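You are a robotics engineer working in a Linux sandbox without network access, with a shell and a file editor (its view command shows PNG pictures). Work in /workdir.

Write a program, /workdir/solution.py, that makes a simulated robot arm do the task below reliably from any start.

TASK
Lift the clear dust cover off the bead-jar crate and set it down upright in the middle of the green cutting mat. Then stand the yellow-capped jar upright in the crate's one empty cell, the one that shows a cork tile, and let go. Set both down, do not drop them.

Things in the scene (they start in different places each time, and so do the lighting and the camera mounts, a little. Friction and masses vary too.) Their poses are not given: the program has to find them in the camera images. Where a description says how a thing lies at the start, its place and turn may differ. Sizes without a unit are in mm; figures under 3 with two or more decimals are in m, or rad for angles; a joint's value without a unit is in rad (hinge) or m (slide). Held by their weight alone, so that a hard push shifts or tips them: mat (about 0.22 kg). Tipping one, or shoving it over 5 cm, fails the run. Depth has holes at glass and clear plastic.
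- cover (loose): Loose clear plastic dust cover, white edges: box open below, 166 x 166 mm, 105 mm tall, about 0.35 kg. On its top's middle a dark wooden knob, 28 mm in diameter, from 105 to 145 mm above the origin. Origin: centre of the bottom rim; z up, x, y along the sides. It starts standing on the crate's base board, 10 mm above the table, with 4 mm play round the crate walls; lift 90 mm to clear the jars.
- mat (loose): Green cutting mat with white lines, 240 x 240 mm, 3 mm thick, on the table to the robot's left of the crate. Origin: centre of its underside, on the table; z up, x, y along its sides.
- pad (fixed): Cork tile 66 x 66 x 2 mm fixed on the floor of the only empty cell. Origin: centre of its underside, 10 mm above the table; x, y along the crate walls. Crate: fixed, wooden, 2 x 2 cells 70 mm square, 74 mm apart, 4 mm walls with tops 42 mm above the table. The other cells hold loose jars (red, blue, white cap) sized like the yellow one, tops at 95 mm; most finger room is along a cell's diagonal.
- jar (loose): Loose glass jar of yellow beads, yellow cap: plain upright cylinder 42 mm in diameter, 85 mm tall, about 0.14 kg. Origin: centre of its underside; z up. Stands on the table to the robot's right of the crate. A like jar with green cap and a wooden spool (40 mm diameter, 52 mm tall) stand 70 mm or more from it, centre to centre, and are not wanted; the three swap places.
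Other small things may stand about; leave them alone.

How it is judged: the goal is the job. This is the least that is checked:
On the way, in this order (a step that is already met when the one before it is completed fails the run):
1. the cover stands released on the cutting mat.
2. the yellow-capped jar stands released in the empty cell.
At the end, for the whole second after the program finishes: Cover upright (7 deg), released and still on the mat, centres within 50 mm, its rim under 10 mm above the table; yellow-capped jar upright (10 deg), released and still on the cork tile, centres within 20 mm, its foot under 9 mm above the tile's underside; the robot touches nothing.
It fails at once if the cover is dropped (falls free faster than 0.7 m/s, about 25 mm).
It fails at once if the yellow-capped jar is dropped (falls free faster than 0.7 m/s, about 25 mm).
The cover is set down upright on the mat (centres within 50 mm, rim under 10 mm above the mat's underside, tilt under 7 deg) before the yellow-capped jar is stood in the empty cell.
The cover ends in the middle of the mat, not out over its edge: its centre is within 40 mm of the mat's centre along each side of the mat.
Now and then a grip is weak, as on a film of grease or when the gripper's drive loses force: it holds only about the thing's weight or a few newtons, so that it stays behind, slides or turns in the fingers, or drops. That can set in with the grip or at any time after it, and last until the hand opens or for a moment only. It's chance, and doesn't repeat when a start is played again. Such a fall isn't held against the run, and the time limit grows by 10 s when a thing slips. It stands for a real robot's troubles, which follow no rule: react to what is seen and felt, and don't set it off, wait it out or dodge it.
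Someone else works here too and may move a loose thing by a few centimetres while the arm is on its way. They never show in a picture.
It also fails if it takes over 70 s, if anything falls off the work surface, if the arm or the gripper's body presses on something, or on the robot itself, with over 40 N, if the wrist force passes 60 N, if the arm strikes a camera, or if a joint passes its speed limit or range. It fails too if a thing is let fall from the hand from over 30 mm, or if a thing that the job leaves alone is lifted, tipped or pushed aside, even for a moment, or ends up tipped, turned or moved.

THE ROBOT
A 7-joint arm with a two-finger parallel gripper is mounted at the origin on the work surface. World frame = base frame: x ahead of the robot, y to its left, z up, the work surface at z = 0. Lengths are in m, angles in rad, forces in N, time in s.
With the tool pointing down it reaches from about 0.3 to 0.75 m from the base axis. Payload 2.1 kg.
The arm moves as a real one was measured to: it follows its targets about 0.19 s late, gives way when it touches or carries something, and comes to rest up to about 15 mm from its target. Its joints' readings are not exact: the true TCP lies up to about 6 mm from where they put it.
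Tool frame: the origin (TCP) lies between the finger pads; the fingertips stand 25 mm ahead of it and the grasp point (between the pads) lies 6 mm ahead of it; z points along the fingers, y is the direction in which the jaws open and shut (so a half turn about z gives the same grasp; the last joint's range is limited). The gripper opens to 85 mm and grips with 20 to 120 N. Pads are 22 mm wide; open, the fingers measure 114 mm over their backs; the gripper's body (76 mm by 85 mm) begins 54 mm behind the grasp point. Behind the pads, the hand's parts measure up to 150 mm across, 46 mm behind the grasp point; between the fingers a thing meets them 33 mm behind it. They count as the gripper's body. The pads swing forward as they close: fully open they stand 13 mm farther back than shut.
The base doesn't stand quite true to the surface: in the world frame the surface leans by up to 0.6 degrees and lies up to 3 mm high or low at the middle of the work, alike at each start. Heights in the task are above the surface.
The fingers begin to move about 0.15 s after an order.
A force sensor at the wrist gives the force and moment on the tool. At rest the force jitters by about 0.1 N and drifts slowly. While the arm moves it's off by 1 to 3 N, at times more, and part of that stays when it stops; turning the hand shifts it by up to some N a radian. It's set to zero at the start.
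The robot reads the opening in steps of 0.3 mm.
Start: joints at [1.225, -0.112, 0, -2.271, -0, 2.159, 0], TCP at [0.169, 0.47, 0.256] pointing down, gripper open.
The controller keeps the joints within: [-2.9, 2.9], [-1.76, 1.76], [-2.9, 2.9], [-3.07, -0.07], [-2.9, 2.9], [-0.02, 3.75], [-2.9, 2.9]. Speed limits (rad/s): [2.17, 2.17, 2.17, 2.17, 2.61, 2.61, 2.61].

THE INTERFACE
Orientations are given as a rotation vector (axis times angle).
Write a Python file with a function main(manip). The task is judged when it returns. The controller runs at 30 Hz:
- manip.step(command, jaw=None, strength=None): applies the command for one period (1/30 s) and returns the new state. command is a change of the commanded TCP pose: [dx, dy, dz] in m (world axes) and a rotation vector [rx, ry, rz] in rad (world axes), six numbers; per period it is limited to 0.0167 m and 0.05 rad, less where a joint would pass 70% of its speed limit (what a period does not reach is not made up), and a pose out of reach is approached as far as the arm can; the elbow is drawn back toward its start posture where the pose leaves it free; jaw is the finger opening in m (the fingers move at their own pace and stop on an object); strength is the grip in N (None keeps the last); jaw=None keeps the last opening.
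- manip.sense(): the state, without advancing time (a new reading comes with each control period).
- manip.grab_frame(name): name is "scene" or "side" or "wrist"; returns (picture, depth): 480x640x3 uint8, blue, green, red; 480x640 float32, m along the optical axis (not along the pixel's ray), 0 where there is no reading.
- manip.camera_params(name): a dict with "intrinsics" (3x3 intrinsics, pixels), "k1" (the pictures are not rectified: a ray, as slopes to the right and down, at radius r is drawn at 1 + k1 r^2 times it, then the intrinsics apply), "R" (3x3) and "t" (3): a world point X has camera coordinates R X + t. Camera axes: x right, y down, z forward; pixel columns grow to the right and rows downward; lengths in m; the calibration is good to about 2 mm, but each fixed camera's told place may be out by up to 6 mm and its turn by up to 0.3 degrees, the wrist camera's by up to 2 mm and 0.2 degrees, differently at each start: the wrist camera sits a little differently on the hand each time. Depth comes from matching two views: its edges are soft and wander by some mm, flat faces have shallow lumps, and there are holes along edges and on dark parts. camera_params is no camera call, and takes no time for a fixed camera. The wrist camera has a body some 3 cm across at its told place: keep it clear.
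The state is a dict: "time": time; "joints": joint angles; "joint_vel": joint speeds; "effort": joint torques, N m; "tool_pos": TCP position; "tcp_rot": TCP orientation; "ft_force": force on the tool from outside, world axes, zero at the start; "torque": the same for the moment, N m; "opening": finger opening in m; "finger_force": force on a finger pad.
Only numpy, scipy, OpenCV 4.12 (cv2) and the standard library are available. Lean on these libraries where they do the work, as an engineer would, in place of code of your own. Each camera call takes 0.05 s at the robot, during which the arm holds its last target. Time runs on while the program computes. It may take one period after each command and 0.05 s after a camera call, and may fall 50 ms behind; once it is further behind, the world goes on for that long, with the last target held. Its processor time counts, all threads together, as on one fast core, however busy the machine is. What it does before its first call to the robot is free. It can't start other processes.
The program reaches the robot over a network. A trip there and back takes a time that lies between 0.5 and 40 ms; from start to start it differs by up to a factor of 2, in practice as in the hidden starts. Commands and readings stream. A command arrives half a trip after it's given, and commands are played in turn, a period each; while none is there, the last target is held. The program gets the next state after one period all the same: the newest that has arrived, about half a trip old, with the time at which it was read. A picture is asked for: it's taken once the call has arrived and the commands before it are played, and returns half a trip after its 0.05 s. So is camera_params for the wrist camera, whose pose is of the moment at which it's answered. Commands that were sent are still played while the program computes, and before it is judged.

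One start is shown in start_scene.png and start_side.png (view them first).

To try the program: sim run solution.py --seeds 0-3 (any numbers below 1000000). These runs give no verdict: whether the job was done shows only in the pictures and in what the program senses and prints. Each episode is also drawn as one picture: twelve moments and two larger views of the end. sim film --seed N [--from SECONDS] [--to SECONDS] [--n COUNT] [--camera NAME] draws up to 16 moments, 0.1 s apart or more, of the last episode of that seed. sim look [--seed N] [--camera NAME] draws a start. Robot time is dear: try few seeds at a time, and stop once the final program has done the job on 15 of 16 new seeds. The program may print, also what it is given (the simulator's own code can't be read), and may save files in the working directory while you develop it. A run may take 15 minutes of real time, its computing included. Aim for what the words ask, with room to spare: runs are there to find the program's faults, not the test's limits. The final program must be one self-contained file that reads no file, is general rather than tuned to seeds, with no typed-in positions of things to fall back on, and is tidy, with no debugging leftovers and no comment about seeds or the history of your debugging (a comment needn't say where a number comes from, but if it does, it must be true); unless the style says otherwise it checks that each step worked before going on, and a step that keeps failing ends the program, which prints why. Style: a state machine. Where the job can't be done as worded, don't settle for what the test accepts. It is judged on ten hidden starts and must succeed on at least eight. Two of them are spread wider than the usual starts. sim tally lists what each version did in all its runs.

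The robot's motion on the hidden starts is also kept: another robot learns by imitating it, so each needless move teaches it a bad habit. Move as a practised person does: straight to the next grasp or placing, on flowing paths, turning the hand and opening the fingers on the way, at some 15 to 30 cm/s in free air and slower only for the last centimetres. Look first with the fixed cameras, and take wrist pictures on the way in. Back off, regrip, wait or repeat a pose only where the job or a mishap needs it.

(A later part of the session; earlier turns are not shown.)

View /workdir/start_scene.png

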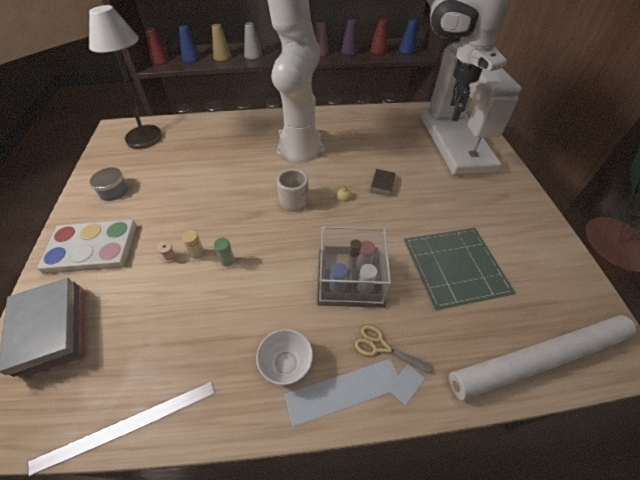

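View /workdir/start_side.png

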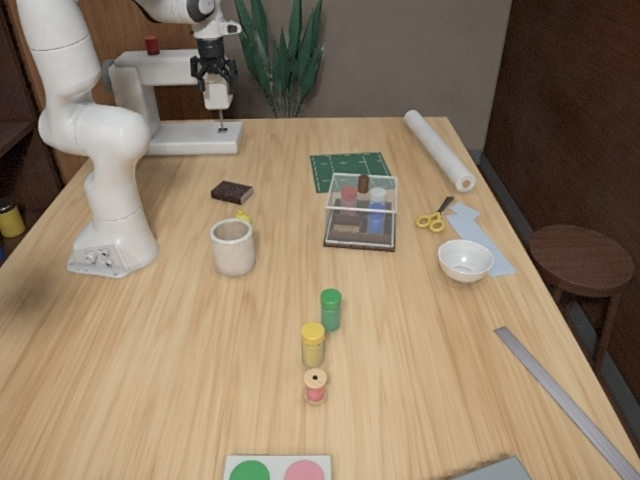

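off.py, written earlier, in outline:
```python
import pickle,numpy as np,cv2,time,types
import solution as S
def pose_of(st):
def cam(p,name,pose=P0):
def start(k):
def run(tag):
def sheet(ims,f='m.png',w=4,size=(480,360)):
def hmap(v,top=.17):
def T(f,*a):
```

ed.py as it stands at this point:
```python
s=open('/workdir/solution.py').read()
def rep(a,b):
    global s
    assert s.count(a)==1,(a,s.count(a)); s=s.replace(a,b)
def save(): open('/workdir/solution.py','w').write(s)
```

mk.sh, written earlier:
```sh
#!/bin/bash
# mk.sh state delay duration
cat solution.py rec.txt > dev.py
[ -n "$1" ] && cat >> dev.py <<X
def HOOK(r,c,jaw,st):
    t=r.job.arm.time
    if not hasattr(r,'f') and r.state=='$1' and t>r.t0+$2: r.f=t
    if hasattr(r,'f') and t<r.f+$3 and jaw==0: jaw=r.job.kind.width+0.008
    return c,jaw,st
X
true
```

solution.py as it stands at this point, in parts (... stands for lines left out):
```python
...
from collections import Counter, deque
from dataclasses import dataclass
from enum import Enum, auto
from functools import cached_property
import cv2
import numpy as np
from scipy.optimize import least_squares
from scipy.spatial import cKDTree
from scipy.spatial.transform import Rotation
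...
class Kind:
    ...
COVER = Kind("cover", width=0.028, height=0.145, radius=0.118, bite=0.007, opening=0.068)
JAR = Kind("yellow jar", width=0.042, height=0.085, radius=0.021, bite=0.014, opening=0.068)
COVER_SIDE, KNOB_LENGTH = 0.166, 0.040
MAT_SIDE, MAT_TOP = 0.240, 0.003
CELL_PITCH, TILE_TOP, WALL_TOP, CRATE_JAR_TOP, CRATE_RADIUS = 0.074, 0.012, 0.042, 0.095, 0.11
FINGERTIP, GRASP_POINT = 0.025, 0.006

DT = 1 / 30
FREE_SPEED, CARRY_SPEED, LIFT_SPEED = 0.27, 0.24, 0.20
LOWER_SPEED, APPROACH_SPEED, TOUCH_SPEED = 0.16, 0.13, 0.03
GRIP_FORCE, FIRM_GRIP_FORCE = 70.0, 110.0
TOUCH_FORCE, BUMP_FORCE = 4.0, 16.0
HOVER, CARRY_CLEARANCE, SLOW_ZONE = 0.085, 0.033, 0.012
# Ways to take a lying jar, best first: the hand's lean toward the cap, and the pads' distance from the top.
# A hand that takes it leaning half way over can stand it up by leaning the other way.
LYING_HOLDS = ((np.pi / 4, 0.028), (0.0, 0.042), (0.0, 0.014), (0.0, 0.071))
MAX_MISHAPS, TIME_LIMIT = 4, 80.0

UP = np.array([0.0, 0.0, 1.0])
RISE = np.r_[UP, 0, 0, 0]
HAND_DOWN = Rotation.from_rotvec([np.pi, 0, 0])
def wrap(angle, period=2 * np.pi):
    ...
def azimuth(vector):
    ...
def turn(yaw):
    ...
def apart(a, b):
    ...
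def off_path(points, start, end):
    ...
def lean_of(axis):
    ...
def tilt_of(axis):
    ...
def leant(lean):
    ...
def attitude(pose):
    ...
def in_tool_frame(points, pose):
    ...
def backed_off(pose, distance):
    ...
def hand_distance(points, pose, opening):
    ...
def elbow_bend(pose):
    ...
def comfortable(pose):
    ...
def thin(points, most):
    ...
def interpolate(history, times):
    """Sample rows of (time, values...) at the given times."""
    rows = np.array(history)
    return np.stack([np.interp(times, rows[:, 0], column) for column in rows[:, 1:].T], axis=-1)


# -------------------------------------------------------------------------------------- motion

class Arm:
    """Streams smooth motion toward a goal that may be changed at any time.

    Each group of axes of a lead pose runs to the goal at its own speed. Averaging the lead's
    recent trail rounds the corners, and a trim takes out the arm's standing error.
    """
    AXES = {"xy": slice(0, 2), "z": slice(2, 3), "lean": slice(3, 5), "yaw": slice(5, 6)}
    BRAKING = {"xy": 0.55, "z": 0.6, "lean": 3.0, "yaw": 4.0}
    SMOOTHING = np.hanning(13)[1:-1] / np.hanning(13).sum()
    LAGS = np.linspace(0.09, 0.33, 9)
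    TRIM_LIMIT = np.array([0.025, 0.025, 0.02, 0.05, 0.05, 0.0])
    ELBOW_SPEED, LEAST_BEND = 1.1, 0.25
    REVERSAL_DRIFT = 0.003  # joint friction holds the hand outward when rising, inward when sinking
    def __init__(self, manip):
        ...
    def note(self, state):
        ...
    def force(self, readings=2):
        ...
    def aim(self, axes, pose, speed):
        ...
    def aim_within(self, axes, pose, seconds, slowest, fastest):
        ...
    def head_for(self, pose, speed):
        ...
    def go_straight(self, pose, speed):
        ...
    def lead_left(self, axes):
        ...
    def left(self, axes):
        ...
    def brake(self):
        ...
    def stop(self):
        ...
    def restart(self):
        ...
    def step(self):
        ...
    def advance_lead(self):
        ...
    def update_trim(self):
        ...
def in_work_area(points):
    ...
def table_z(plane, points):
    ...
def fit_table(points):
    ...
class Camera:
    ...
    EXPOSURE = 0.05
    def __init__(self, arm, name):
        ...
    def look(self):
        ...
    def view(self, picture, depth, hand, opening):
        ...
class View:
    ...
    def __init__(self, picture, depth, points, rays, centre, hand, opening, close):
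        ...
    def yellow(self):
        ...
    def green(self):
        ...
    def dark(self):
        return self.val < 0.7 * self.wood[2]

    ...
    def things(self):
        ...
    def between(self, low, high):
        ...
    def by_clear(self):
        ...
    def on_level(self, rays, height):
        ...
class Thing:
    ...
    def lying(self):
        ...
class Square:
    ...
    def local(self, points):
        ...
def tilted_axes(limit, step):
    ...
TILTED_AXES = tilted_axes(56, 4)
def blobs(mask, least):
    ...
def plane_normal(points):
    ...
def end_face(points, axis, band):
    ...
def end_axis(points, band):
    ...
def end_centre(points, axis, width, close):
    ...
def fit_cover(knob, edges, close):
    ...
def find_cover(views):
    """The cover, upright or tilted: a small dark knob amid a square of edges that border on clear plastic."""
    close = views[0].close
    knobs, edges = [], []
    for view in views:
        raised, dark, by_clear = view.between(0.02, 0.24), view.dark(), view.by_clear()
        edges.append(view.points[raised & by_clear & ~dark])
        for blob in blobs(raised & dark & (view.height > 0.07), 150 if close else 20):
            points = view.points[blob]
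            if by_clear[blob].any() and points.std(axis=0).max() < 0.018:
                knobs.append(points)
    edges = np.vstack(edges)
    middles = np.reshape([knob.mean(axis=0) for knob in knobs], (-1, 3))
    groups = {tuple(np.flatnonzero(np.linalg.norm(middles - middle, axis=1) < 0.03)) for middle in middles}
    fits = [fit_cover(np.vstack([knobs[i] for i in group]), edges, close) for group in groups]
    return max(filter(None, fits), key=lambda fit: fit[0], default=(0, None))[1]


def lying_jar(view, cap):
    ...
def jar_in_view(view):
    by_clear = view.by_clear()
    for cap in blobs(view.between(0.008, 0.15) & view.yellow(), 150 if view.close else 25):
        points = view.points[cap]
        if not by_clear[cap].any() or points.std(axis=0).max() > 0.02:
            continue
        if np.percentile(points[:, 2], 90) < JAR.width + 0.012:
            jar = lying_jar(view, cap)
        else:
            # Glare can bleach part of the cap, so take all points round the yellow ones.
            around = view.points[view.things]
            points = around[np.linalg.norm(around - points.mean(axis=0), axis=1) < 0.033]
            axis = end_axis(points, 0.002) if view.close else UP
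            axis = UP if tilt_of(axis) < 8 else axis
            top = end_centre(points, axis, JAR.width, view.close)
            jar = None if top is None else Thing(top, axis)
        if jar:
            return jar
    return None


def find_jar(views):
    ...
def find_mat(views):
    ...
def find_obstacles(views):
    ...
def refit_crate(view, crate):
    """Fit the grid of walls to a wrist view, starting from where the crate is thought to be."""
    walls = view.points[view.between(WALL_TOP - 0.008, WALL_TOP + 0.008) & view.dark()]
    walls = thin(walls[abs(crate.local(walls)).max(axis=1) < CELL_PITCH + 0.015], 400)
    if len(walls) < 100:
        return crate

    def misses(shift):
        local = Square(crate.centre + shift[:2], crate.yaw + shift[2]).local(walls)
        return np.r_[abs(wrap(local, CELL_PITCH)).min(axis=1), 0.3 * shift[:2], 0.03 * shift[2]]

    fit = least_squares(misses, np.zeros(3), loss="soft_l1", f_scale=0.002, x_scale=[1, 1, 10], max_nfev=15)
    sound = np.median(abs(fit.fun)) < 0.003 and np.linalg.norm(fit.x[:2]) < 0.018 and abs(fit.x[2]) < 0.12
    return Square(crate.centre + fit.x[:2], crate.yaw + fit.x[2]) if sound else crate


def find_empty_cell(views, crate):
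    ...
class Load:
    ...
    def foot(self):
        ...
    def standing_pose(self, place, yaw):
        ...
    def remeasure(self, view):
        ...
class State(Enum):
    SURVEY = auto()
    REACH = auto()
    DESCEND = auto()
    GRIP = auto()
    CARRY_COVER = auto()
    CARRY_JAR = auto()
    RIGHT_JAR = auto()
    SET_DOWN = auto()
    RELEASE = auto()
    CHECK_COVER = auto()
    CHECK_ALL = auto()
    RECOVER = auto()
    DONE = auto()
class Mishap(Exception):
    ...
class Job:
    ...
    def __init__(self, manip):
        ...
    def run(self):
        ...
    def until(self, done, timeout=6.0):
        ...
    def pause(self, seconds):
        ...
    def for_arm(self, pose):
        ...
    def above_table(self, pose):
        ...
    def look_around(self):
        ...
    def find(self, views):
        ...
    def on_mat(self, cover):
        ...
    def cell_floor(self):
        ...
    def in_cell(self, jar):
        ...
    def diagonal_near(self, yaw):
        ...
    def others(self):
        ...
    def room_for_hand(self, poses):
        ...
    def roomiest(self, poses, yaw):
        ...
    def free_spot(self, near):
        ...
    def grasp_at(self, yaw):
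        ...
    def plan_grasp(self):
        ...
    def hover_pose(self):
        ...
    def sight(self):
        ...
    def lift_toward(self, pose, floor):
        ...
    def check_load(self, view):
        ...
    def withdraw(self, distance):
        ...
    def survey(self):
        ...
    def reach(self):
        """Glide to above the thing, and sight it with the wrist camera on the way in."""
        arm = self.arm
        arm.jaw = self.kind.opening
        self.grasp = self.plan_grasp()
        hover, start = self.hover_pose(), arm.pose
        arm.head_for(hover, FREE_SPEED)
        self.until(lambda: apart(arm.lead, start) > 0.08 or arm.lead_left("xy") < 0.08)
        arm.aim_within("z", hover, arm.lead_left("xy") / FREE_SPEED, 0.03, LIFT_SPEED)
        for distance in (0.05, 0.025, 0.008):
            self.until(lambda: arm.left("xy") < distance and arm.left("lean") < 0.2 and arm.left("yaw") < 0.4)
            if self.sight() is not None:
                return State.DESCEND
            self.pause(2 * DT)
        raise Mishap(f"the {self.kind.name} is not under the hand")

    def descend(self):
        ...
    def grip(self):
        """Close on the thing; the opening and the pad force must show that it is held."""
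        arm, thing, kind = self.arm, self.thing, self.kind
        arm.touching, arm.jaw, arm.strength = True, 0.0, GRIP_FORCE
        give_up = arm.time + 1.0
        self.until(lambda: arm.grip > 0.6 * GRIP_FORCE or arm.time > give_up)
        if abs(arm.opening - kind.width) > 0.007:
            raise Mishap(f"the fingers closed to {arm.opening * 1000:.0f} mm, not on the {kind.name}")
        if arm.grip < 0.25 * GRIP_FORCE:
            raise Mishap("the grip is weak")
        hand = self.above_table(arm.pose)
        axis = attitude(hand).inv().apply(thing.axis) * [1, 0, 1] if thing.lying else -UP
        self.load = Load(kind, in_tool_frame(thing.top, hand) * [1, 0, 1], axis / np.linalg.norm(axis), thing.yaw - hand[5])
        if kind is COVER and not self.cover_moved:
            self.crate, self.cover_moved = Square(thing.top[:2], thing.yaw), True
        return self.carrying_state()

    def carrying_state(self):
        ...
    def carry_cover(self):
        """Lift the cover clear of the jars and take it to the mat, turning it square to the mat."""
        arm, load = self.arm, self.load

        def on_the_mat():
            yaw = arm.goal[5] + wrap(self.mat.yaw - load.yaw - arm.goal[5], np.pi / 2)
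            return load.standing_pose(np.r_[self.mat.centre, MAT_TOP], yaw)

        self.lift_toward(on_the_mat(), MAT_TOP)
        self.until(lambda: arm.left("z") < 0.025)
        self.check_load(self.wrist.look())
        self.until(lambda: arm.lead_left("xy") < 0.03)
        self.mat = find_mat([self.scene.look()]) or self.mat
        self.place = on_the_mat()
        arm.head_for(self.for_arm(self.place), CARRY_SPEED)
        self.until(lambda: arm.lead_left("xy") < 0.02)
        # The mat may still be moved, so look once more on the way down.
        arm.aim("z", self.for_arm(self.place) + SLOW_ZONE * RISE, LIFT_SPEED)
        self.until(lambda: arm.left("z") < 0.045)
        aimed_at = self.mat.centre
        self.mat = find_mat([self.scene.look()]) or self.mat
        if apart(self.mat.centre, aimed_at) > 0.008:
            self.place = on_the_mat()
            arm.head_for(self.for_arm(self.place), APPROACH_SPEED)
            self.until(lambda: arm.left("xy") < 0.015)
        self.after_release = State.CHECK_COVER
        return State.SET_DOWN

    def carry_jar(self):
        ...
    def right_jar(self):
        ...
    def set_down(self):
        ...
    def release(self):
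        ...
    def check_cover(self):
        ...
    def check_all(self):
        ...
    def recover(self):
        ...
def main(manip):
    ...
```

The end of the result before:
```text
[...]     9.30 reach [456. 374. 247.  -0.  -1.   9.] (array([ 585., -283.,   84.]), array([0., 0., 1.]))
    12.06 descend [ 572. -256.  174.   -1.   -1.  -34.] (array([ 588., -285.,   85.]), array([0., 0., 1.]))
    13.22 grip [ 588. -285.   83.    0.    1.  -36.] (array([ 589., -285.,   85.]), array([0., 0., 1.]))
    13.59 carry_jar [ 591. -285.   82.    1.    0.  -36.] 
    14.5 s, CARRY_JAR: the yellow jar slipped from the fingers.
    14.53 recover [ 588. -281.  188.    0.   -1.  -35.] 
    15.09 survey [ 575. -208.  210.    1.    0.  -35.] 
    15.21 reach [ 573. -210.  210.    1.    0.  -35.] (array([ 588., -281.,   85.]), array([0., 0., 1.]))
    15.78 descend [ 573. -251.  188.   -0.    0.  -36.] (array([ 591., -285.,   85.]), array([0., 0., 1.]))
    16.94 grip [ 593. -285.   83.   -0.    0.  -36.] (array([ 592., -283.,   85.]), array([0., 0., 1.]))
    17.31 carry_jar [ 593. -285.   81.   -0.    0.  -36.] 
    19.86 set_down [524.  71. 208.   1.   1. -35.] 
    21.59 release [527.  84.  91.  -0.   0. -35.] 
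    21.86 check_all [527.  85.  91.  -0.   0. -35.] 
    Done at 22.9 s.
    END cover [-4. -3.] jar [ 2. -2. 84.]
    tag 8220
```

```bash
cd /workdir; cat > tr.py <<'E'
from off import *
import sys
np.set_printoptions(precision=1)
log=pickle.load(open(f'data/r{sys.argv[1]}.pkl','rb'))[0];a,b,n=float(sys.argv[2]),float(sys.argv[3]),int(sys.argv[4])
cmd=pose_of(log[0][2])[:3];pp=cmd
for i,(c,j,s) in enumerate(log):
    cmd=cmd+c[:3];p=pose_of(s);v=np.linalg.norm(p[:3]-pp)/max(1e-3,s['time']-log[i-1][2]['time']);pp=p[:3]
    if a<=s['time']<=b and i%n==0:
        print('%.2f'%s['time'],p[:3]*1e3,'cmd',cmd*1e3,np.degrees(p[3:]),'v%.0f'%(v*100),s['ft_force'],j,round(s['opening']*1e3,1),round(s['finger_force'],1))
E
python3 tr.py 8220 3.5 9 3; python3 - <<'E'
from off import *
log,V=run(8220)
ims=[]
for v in V:
    if v.close and v.t<9: print(v.t,fm(T(S.find_cover,[v])),v.wood);ims+=[v.im,hmap(v,.28)]
    elif v.t<9: print(v.t,v.name,fm(T(S.find_mat,[v])))
sheet(ims[-4:])
E
ls -t pics | head -3
```

View /workdir/m.png

```text
3.57 [482.2 119.1 155.7] cmd [481.2 121.3 154.6] [-0.5  0.4 13.5] v0 [-0.4 -0.9 -0.4] 0.0 67.5 0.0
3.67 [482.4 119.2 155.8] cmd [481.2 121.3 154.6] [-0.4  0.4 13.5] v0 [-0.5 -0.8 -0.2] 0.0 53.7 0.0
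3.77 [482.4 119.2 155.7] cmd [481.2 121.3 154.6] [-0.4  0.4 13.5] v0 [-0.5 -0.9 -0.3] 0.0 38.5 0.0
3.87 [482.7 119.5 156.1] cmd [481.2 121.3 154.6] [-0.3  0.3 13.5] v2 [ 0.5 -0.5 -1.7] 0.0 26.3 68.9
3.97 [482.6 119.6 156. ] cmd [480.3 121.2 155.8] [-0.3  0.3 13.5] v0 [-1.1 -1.2  1.5] 0.0 26.3 69.4
4.07 [482.6 119.5 156. ] cmd [477.9 120.7 164.1] [-0.3  0.4 13.5] v0 [-1.1 -0.9  1.3] 0.0 26.3 69.4
4.17 [482.7 119.5 156.2] cmd [474.  119.8 181.1] [-0.3  0.3 13.5] v0 [-0.5 -1.  -3.8] 0.0 26.3 68.9
4.27 [483.  119.8 158.3] cmd [473.5 119.8 201.1] [-0.2  0.2 13.5] v4 [-0.4 -0.8 -5.7] 0.0 26.3 69.0
4.37 [481.8 120.4 166.8] cmd [473.1 119.6 221.1] [ 0.1  0.1 13.5] v11 [-0.7 -0.1 -5.7] 0.0 26.3 69.0
4.47 [479.5 121.3 182.8] cmd [473.2 119.3 240.6] [ 0.5  0.2 13.5] v19 [ 0.1 -0.7 -5.1] 0.0 26.3 69.0
4.57 [478.3 121.2 204.1] cmd [473.8 122.4 257.5] [ 0.9  0.3 13.5] v22 [-1.4 -0.5 -3.6] 0.0 26.3 69.0
4.67 [478.  122.4 226.9] cmd [474. 136. 269.] [ 1.3  0.1 13.7] v22 [-1.  -1.3 -3.9] 0.0 26.3 69.0
4.77 [477.7 127.  246.9] cmd [473.6 158.3 274.2] [ 1.6 -0.2 13.6] v19 [ 0.1 -3.9 -2.8] 0.0 26.3 69.0
4.93 [476.1 150.3 266.3] cmd [473.1 182.4 275.3] [ 1.5 -0.8 12.3] v19 [-1.1  0.3 -2.7] 0.0 26.3 69.1
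5.03 [473.5 166.5 269.6] cmd [472.7 206.6 275.5] [ 1.4 -1.  11.7] v16 [-0.  -2.2 -4.3] 0.0 26.3 69.0
5.13 [470.9 184.1 270.1] cmd [472.2 230.7 275.7] [ 1.2 -1.1 10.7] v19 [-1.7 -2.1 -3.2] 0.0 26.3 69.0
5.23 [469.2 205.1 269.9] cmd [471.8 254.8 275.8] [ 1.1 -1.1 10. ] v22 [-0.3 -1.7 -4.3] 0.0 26.3 69.0
5.33 [468.  228.6 269.6] cmd [471.5 278.9 275.9] [ 0.9 -1.1  9.7] v24 [-0.1 -2.1 -4.7] 0.0 26.3 69.0
5.43 [467.1 253.  269.5] cmd [471.1 303.1 276. ] [ 0.9 -1.1  9.6] v24 [-0.1 -0.6 -4.8] 0.0 26.3 69.0
5.60 [465.8 293.2 269.7] cmd [470.8 327.1 276.2] [ 1.  -1.   9.5] v24 [-0.5 -0.7 -3.4] 0.0 26.3 69.0
5.70 [465.4 312.8 269.3] cmd [471.  349.5 276. ] [ 1.  -0.9  9.5] v17 [-1.2 -2.1 -4.5] 0.0 26.3 69.1
5.80 [465.6 328.8 269. ] cmd [472.7 368.6 270.8] [ 1.1 -0.7  9.4] v16 [-0.9 -1.8 -4.6] 0.0 26.3 69.1
5.90 [466.3 346.3 268.6] cmd [476.4 383.6 256.3] [ 1.2 -0.5  9.2] v18 [-0.7 -0.8 -3.3] 0.0 26.3 69.1
6.00 [467.3 364.1 264.4] cmd [477.9 391.  236.7] [ 1.4 -0.4  9.1] v18 [-0.1 -0.2 -2.3] 0.0 26.3 69.1
6.10 [467.4 377.2 252.7] cmd [479.  393.4 216.7] [1.  0.2 9.1] v18 [-0.5  0.1 -3.2] 0.0 26.3 69.1
6.20 [468.5 384.9 234. ] cmd [480.7 393.8 197.4] [0.5 0.7 9. ] v22 [-1.   0.9 -4.9] 0.0 26.3 69.1
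6.30 [471.1 388.5 212. ] cmd [481.9 393.7 181.1] [0.2 0.9 9. ] v22 [-1.1 -0.3 -4.1] 0.0 26.3 69.0
6.47 [476.8 390.4 179.3] cmd [481.5 392.9 170.5] [-0.1  1.1  8.9] v17 [-0.  -0.4 -5.9] 0.0 26.3 69.0
6.57 [478.7 390.2 167.3] cmd [477.7 390.5 166.2] [-0.2  1.2  8.8] v10 [-0.6  0.4 -5.3] 0.0 26.3 69.0
6.67 [479.4 390.1 160.8] cmd [469.7 385.9 165.4] [-0.2  1.1  8.8] v5 [-0.4  0.2 -4.5] 0.0 26.3 69.0
6.77 [477.5 389.4 157. ] cmd [462.4 381.7 165.7] [-0.1  0.9  8.8] v4 [-0.2 -0.9 -4.3] 0.0 26.3 69.0
6.87 [473. 388. 154.] cmd [458.5 379.2 166.7] [-0.1  0.9  8.8] v6 [-0.5 -1.  -4.5] 0.0 26.3 69.0
6.97 [467.2 385.6 153. ] cmd [456.2 377.4 168.3] [-0.2  0.9  8.9] v6 [-1.1 -0.7 -4.3] 0.0 26.3 69.0
7.07 [462.4 383.  154.3] cmd [456.2 377.4 168.1] [-0.3  0.8  8.9] v5 [-0.9 -0.5 -4.5] 0.0 26.3 69.0
7.17 [459.5 380.8 156.7] cmd [456.5 377.6 166.8] [-0.3  0.7  8.9] v4 [-1.  -1.3 -4.3] 0.0 26.3 69.0
7.27 [458.4 379.4 158.5] cmd [456.7 377.9 164.2] [-0.3  0.6  8.9] v2 [-1.1 -0.9 -4.3] 0.0 26.3 69.0
7.37 [458.2 378.7 158.4] cmd [456.7 377.9 161.3] [-0.3  0.5  8.9] v1 [-0.8 -1.5 -4.1] 0.0 26.3 69.0
7.47 [458.  378.  156.8] cmd [456.7 377.9 158.3] [-0.2  0.4  8.8] v2 [-1.  -0.9 -4.1] 0.0 26.3 69.0
7.57 [457.2 377.1 154.8] cmd [456.7 377.9 155.3] [-0.2  0.3  8.8] v2 [-1.1 -0.7 -4. ] 0.0 26.3 69.0
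7.67 [456.4 376.4 152.8] cmd [456.7 377.9 152.3] [-0.3  0.3  8.8] v2 [-1.1 -1.1 -3.9] 0.0 26.3 69.0
7.77 [455.7 375.8 150.8] cmd [456.7 377.9 149.3] [-0.3  0.3  8.8] v2 [-0.8 -0.6 -3.8] 0.0 26.3 69.0
7.87 [455.5 375.6 149.4] cmd [455.3 375.9 152.6] [-0.2  0.2  8.9] v0 [-1.5 -1.3 -1.2] 0.068 26.3 69.7
8.13 [455.6 375.7 149.6] cmd [455.3 376.  152.6] [-0.2  0.2  8.9] v0 [-0.9 -1.  -0.4] 0.068 45.8 0.0
8.23 [455.6 375.7 149.6] cmd [454.8 375.5 155.5] [-0.2  0.1  8.9] v0 [-0.9 -1.1 -0.5] 0.068 60.4 0.0
8.33 [455.7 375.6 149.8] cmd [452.6 373.9 167.1] [-0.2  0.1  8.9] v1 [-1.  -1.1 -0.9] 0.068 68.0 0.0
8.43 [456.4 376.1 152.6] cmd [451.8 373.2 185.8] [-0.1 -0.1  8.9] v5 [-1.2 -1.2 -2. ] 0.068 68.0 0.0
8.60 [457.6 376.8 170.7] cmd [451.4 373.  205.1] [ 0.3 -0.7  8.9] v13 [-1.8 -0.6 -0.6] 0.068 68.0 0.0
8.70 [457.4 376.6 187. ] cmd [450.9 372.7 222.3] [ 0.4 -1.   8.9] v16 [-1.3 -0.  -0.2] 0.068 68.0 0.0
8.80 [456.4 375.5 202.7] cmd [450.7 372.8 236.1] [ 0.2 -1.   8.9] v16 [-1.3 -0.2  0.1] 0.068 68.0 0.0
8.90 [455.6 374.7 218.6] cmd [450.7 373.  244.9] [ 0.1 -0.9  8.9] v16 [ 0.8 -0.2 -0.4] 0.068 68.0 0.0
9.00 [455.4 374.2 232.8] cmd [450.9 373.4 248.3] [-0.  -0.9  8.9] v13 [-0.9 -0.6  0.1] 0.068 68.0 0.0
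3.3667 [480.8427 120.0562 153.4808] ax[0. 0. 1.] y9 36ms [np.float64(15.0), np.float64(94.0), np.float64(192.0)]
4.8667 None 22ms [np.float64(15.0), np.float64(94.0), np.float64(189.0)]
5.5667 scene [473.2975 387.7087] y3.8 9ms
6.4 scene [454.1544 376.3404] y3.9 13ms
7.925 side [449.8267 368.6282] y4.1 8ms
7.9833 scene [453.9344 376.3531] y4.0 8ms
8.5667 None 23ms [np.float64(15.0), np.float64(101.0), np.float64(121.0)]
film_26_6.png
film_25_9.png
film_24_8.png
```

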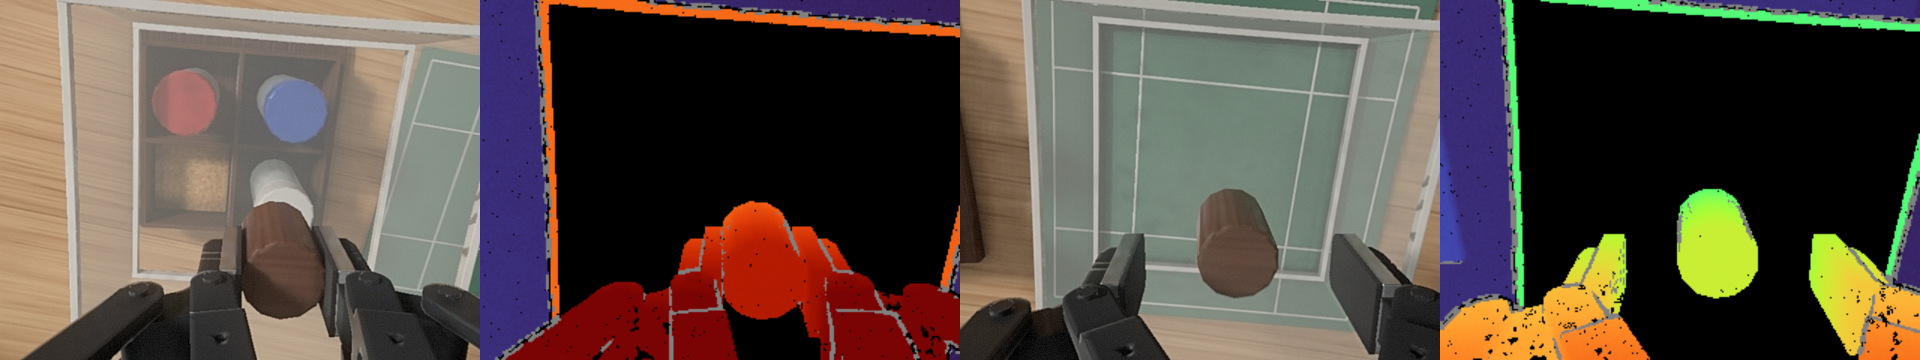

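```bash
cd /workdir; python3 - <<'E'
from ed import *
import ed
rep('''        return self.val < 0.7 * self.wood[2]
''','''        return self.val < 0.5 * self.wood[2]

    def brown(self):
        return self.dark() | (((self.hue < 20) | (self.hue > 165)) & (self.sat > 45) & (self.val < 1.2 * self.wood[2]))

    def around(self, mask, radius):
        """All points near the masked ones, for glare can bleach part of a thing's colour."""
        points = self.points[self.things]
        return points[np.linalg.norm(points - self.points[mask].mean(axis=0), axis=1) < radius]
''')
rep('''            # Glare can bleach part of the cap, so take all points round the yellow ones.
            around = view.points[view.things]
            points = around[np.linalg.norm(around - points.mean(axis=0), axis=1) < 0.033]
''','''            points = view.around(cap, 0.033)
''')
rep('''        raised, dark, by_clear = view.between(0.02, 0.24), view.dark(), view.by_clear()
        edges.append(view.points[raised & by_clear & ~dark])
        for blob in blobs(raised & dark & (view.height > 0.07), 150 if close else 20):
            points = view.points[blob]
            if by_clear[blob].any() and points.std(axis=0).max() < 0.018:
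                knobs.append(points)
''','''        by_clear = view.by_clear()
        edges.append(view.points[view.between(0.02, 0.24) & by_clear & ~view.dark()])
        for blob in blobs(view.between(0.07, 0.24) & view.brown(), 150 if close else 20):
            if by_clear[blob].any() and view.points[blob].std(axis=0).max() < 0.018:
                knobs.append(view.around(blob, 0.034))
''')
rep("a small dark knob","a small brown knob")
rep("WALL_TOP + 0.008) & view.dark()]","WALL_TOP + 0.008)]")
rep('''        self.until(lambda: arm.lead_left("xy") < 0.03)
        self.mat = find_mat([self.scene.look()]) or self.mat
        self.place = on_the_mat()
        arm.head_for(self.for_arm(self.place), CARRY_SPEED)
        self.until(lambda: arm.lead_left("xy") < 0.02)
        # The mat may still be moved, so look once more on the way down.
        arm.aim("z", self.for_arm(self.place) + SLOW_ZONE * RISE, LIFT_SPEED)
        self.until(lambda: arm.left("z") < 0.045)
''','''        self.place = on_the_mat()
        self.until(lambda: arm.lead_left("xy") < 0.025)
        # The mat may have been moved, so look at it once more on the way down.
        arm.aim("z", self.for_arm(self.place) + 0.022 * RISE, LIFT_SPEED)
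        self.until(lambda: arm.left("z") < 0.04)
''')
rep('''        give_up = arm.time + 1.0
''','''        give_up = arm.time + 1.0
        arm.step()
        if kind is COVER:
            self.mat = find_mat([self.scene.look()]) or self.mat
''')
rep("0.085, 0.033, 0.012","0.085, 0.033, 0.014")
rep("REVERSAL_DRIFT = 0.003","REVERSAL_DRIFT = 0.002")
save()
E
cat > reg.py <<'E'
from off import *
import glob,sys
np.set_printoptions(precision=0)
for k in range(12):
    V=start(k);print(k,fm(T(S.find_cover,V)),[S.find_cover([v]) is not None for v in V])
for f in sorted(glob.glob('data/r*.pkl')):
    log,V=run(f[6:-4]);print(f)
    for v in V:
        if v.close and v.opening>.05:
            c=T(S.find_cover,[v]);j=T(S.find_jar,[v]);print('  %.1f'%v.t,v.hand[:3]*1e3,fm(c) if c[0] else '',fm(j) if j[0] else '', '' if c[0] or j[0] else 'NONE')
E
python3 reg.py > reg.txt; head -12 reg.txt; grep -c ax reg.txt; grep -B3 NONE reg.txt; grep -A14 r8220 reg.txt
```

View /workdir/pics/film_26_6.png

```text
0 [456.  23. 154.] ax[0. 0. 1.] y6 48ms [True, True]
1 [611.  12. 154.] ax[0. 0. 1.] y-9 49ms [True, True]
2 [ 467. -123.  154.] ax[0. 0. 1.] y-2 64ms [True, True]
3 [528. -76. 155.] ax[0. 0. 1.] y-8 52ms [True, True]
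4 [506. 102. 153.] ax[0. 0. 1.] y-7 55ms [True, True]
5 [434.  44. 154.] ax[0. 0. 1.] y-11 48ms [True, True]
6 [485. -35. 154.] ax[0. 0. 1.] y-3 57ms [True, True]
7 [592.  17. 154.] ax[0. 0. 1.] y7 59ms [True, True]
8 [485. -71. 154.] ax[0. 0. 1.] y-3 53ms [True, True]
9 [557. -43. 154.] ax[0. 0. 1.] y8 47ms [True, True]
10 [476. 117. 154.] ax[0. 0. 1.] y9 48ms [True, True]
11 [460. -51. 154.] ax[0. 0. 1.] y-8 41ms [True, True]
105
  25.9 [ 545. -193.   41.]  [ 538. -213.   21.] ax[-0. -1.  0.] y0 6ms 
  32.9 [ 566. -158.  153.]  [ 563. -151.   85.] ax[0. 0. 1.] y0 7ms 
  33.5 [ 565. -151.  137.]  [ 562. -152.   85.] ax[0. 0. 1.] y0 7ms 
  34.0 [ 562. -151.   80.]   NONE
  39.0 [466.   5. 162.]  [464.   6.  96.] ax[0. 0. 1.] y0 7ms 
  39.5 [465.   5. 170.]  [464.   6.  96.] ax[0. 0. 1.] y0 8ms 
data/r3079.pkl
  2.2 [416.  70. 225.]   NONE
  2.9 [458.  20. 198.] [460.  28. 153.] ax[0. 0. 1.] y5 35ms  
  3.4 [460.  26. 149.] [460.  29. 153.] ax[0. 0. 1.] y5 48ms  
  9.0 [411.  33. 220.]   NONE
--
  2.8 [581.  36. 228.] [613.   8. 154.] ax[0. 0. 1.] y-11 24ms  
  3.4 [613.   8. 206.] [613.   8. 154.] ax[0. 0. 1.] y-11 37ms  
  8.5 [593. 300. 148.] [587. 299. 147.] ax[0. 0. 1.] y-6 45ms  
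  11.7 [ 386. -403.  160.]   NONE
--
  17.8 [509. -95. 160.]  [505. -94.  96.] ax[0. 0. 1.] y0 22ms 
  18.1 [507. -95. 167.]  [505. -94.  96.] ax[0. 0. 1.] y0 21ms 
data/r6774.pkl
  2.6 [455.  -0. 229.]   NONE
data/r8220.pkl
  3.4 [484. 120. 156.] [481. 120. 153.] ax[0. 0. 1.] y9 21ms  
  8.6 [458. 377. 149.] [454. 376. 146.] ax[0. 0. 1.] y4 31ms  
  12.1 [ 570. -245.  167.]  [ 588. -285.   85.] ax[0. 0. 1.] y0 11ms 
  12.7 [ 586. -282.  136.]  [ 588. -285.   85.] ax[0. 0. 1.] y0 15ms 
  13.2 [ 588. -285.   80.]  [ 589. -285.   85.] ax[0. 0. 1.] y0 16ms 
  15.8 [ 572. -242.  186.]  [ 591. -285.   85.] ax[0. 0. 1.] y0 14ms 
  16.4 [ 589. -286.  138.]  [ 591. -284.   85.] ax[0. 0. 1.] y0 16ms 
  16.9 [ 593. -286.   79.]  [ 592. -283.   85.] ax[0. 0. 1.] y0 20ms 
  22.8 [529.  83. 161.]  [526.  86.  96.] ax[0. 0. 1.] y0 9ms 
  23.1 [527.  83. 168.]  [526.  85.  96.] ax[0. 0. 1.] y0 8ms
```

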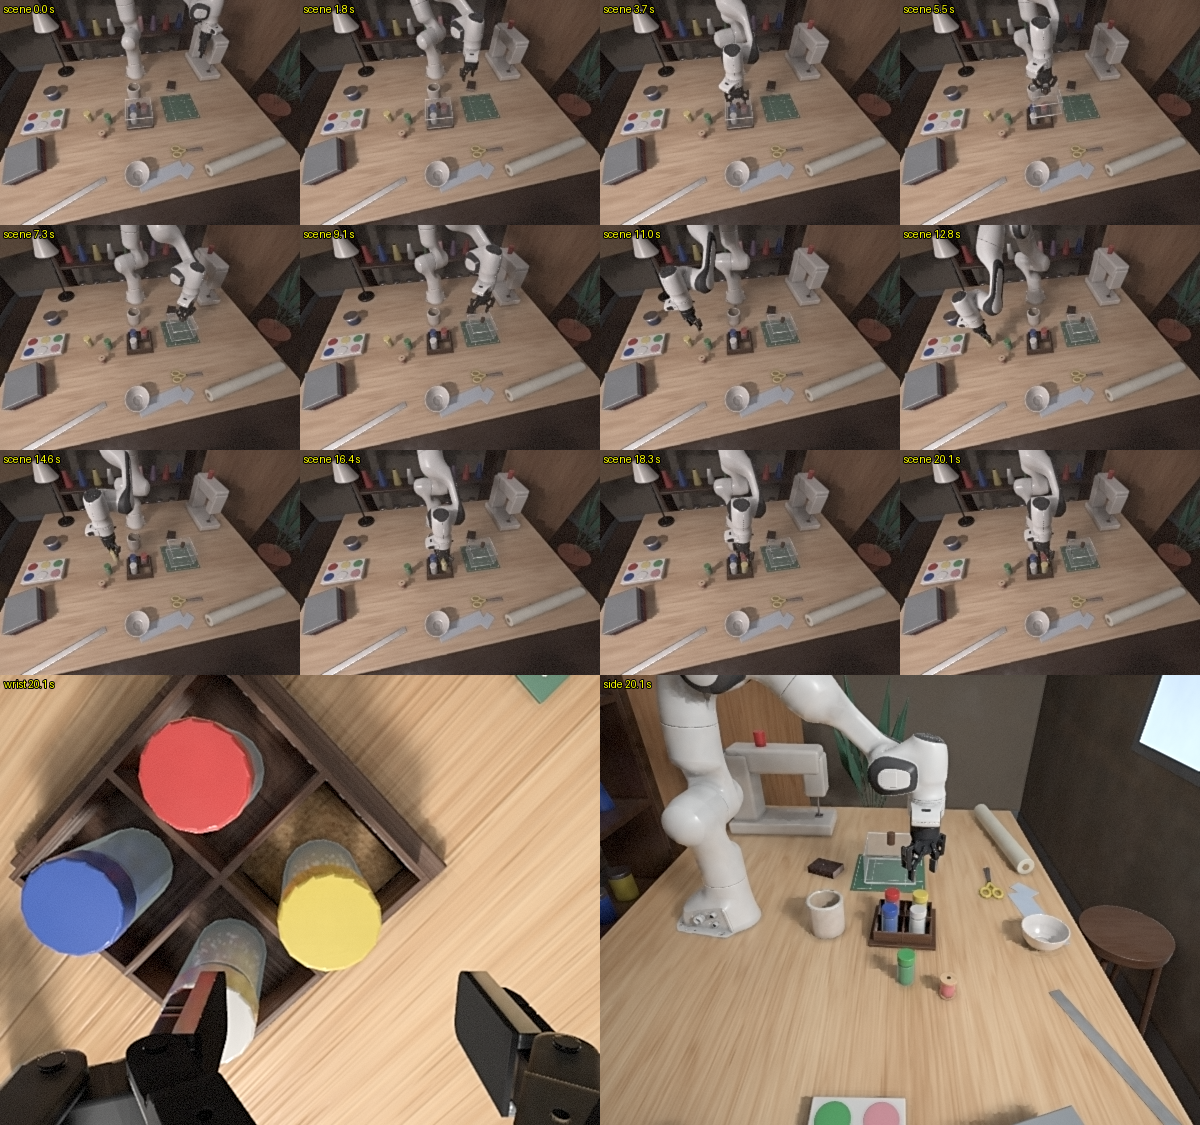

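```bash
cd /workdir; python3 - <<'E'
from ed import *
rep('''        if not by_clear[cap].any() or points.std(axis=0).max() > 0.02:
            continue
        if np.percentile(points[:, 2], 90) < JAR.width + 0.012:
            jar = lying_jar(view, cap)
''','''        low = np.percentile(points[:, 2], 90) < JAR.width + 0.012
        glass_hidden = view.close and not low  # from right above, the cap hides the glass
        if points.std(axis=0).max() > 0.02 or not (glass_hidden or by_clear[cap].any()):
            continue
        if low:
            jar = lying_jar(view, cap)
''')
rep("(0.05, 0.025, 0.008)","(0.04, 0.02, 0.008)")
save()
E
go(){ ./mk.sh $1 $2 $3; echo "=== $*"; sim run dev.py --seeds $4 | grep -v '^1 run' | cut -c1-190; }
go carry_jar 0.8 0.02 10; go carry_jar 1.85 0.3 11
```

```text
=== carry_jar 0.8 0.02 10
seed 10: ran (19.67 s, 0.28 s of it while the program computed)
  peaks (forces smoothed over 0.04 s; joint_speed as a share of its limit): {'wrist_N': 5.99, 'joint_speed': 0.26}
  printed:
    0.00 survey [170. 471. 257.   0.  -0.  70.] 
    0.13 reach [170. 471. 257.   0.  -0.  70.] (array([557., -43., 155.]), array([0., 0., 1.]))
    2.88 descend [539. -29. 239.  -0.  -1.  -2.] (array([560., -50., 155.]), array([0., 0., 1.]))
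    4.05 grip [561. -49. 157.  -0.   1.  -5.] (array([560., -48., 154.]), array([0., 0., 1.]))
    4.51 carry_cover [561. -48. 153.   0.   1.  -5.] 
    7.27 set_down [578. 304. 195.   0.   1. -17.] 
    8.20 release [587. 305. 146.  -0.   1. -17.] 
    8.47 check_cover [589. 305. 147.  -0.   0. -17.] 
    8.97 reach [594. 307. 166.   0.  -0. -17.] (array([ 526., -296.,   84.]), array([0., 0., 1.]))
    11.53 descend [ 517. -274.  171.   -1.    0.  -37.] (array([ 524., -301.,   85.]), array([0., 0., 1.]))
    12.69 grip [ 525. -302.   82.    0.    0.  -37.] (array([ 525., -302.,   85.]), array([0., 0., 1.]))
    13.06 carry_jar [ 526. -302.   79.    0.    0.  -37.] 
    15.0 s: the yellow jar has slid 10 mm in the fingers.
    15.06 set_down [592. -92. 200.   1.  -1. -36.] 
    16.73 release [605. -84. 100.   0.   1. -37.] 
    17.02 check_all [606. -84. 102.   0.   0. -37.] 
    Done at 18.0 s.
    END cover [ 4. -4.] jar [ 2. -4. 84.]
    tag 2683
seed 10 drawn, picture: /workdir/pics/film_27_10.png
=== carry_jar 1.85 0.3 11
seed 11: ran (18.82 s, 0.09 s of it while the program computed)
  peaks (forces smoothed over 0.04 s; joint_speed as a share of its limit): {'wrist_N': 5.21, 'joint_speed': 0.25}
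  printed:
    0.00 survey [170. 471. 257.   0.  -0.  70.] 
    0.13 reach [170. 471. 257.   0.  -0.  70.] (array([460., -51., 154.]), array([0., 0., 1.]))
    2.67 descend [442. -36. 242.  -0.  -0.  -3.] (array([464., -47., 154.]), array([0., 0., 1.]))
    3.83 grip [466. -48. 159.  -0.   0.  -7.] (array([465., -46., 154.]), array([0., 0., 1.]))
    4.30 carry_cover [466. -47. 156.  -0.   0.  -7.] 
    6.77 set_down [462. 230. 196.   0.   1.  -3.] 
    7.70 release [464. 229. 149.   1.   1.  -3.] 
    8.00 check_cover [465. 229. 149.   0.   1.  -3.] 
    8.53 reach [469. 229. 169.   0.  -0.  -3.] (array([ 347., -304.,   85.]), array([0., 0., 1.]))
    10.86 descend [ 342. -278.  171.    0.   -0.  -88.] (array([ 344., -303.,   85.]), array([0., 0., 1.]))
    12.03 grip [ 344. -304.   82.    0.    0.  -94.] (array([ 345., -303.,   85.]), array([0., 0., 1.]))
    12.39 carry_jar [ 344. -304.   79.    0.    0.  -94.] 
    14.72 set_down [424. -21. 206.  -1.  -1. -56.] 
    14.9 s, SET_DOWN: the yellow jar slipped from the fingers.
    14.92 recover [427.  -7. 209.  -1.  -1. -54.] 
    16.25 survey [435. -10. 177.   0.   0. -54.] 
    16.4 s, SURVEY: the yellow jar is not seen.
    16.44 recover [436. -10. 178.   0.   0. -54.] 
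    16.51 survey [436. -10. 178.   0.   0. -54.] 
    16.7 s, SURVEY: the yellow jar is not seen.
    16.70 recover [436. -10. 178.   0.   0. -54.] 
    16.77 survey [436. -10. 178.   0.   0. -54.] 
    17.0 s, SURVEY: the yellow jar is not seen.
    16.96 recover [436. -10. 178.   0.   0. -54.] 
    17.02 survey [436. -10. 178.   0.   0. -54.] 
    17.2 s, SURVEY: the yellow jar is not seen.
    Giving up on the yellow jar: SURVEY keeps failing.
    END cover [1. 6.] jar None
    tag 7446
seed 11 drawn, picture: /workdir/pics/film_28_11.png
```

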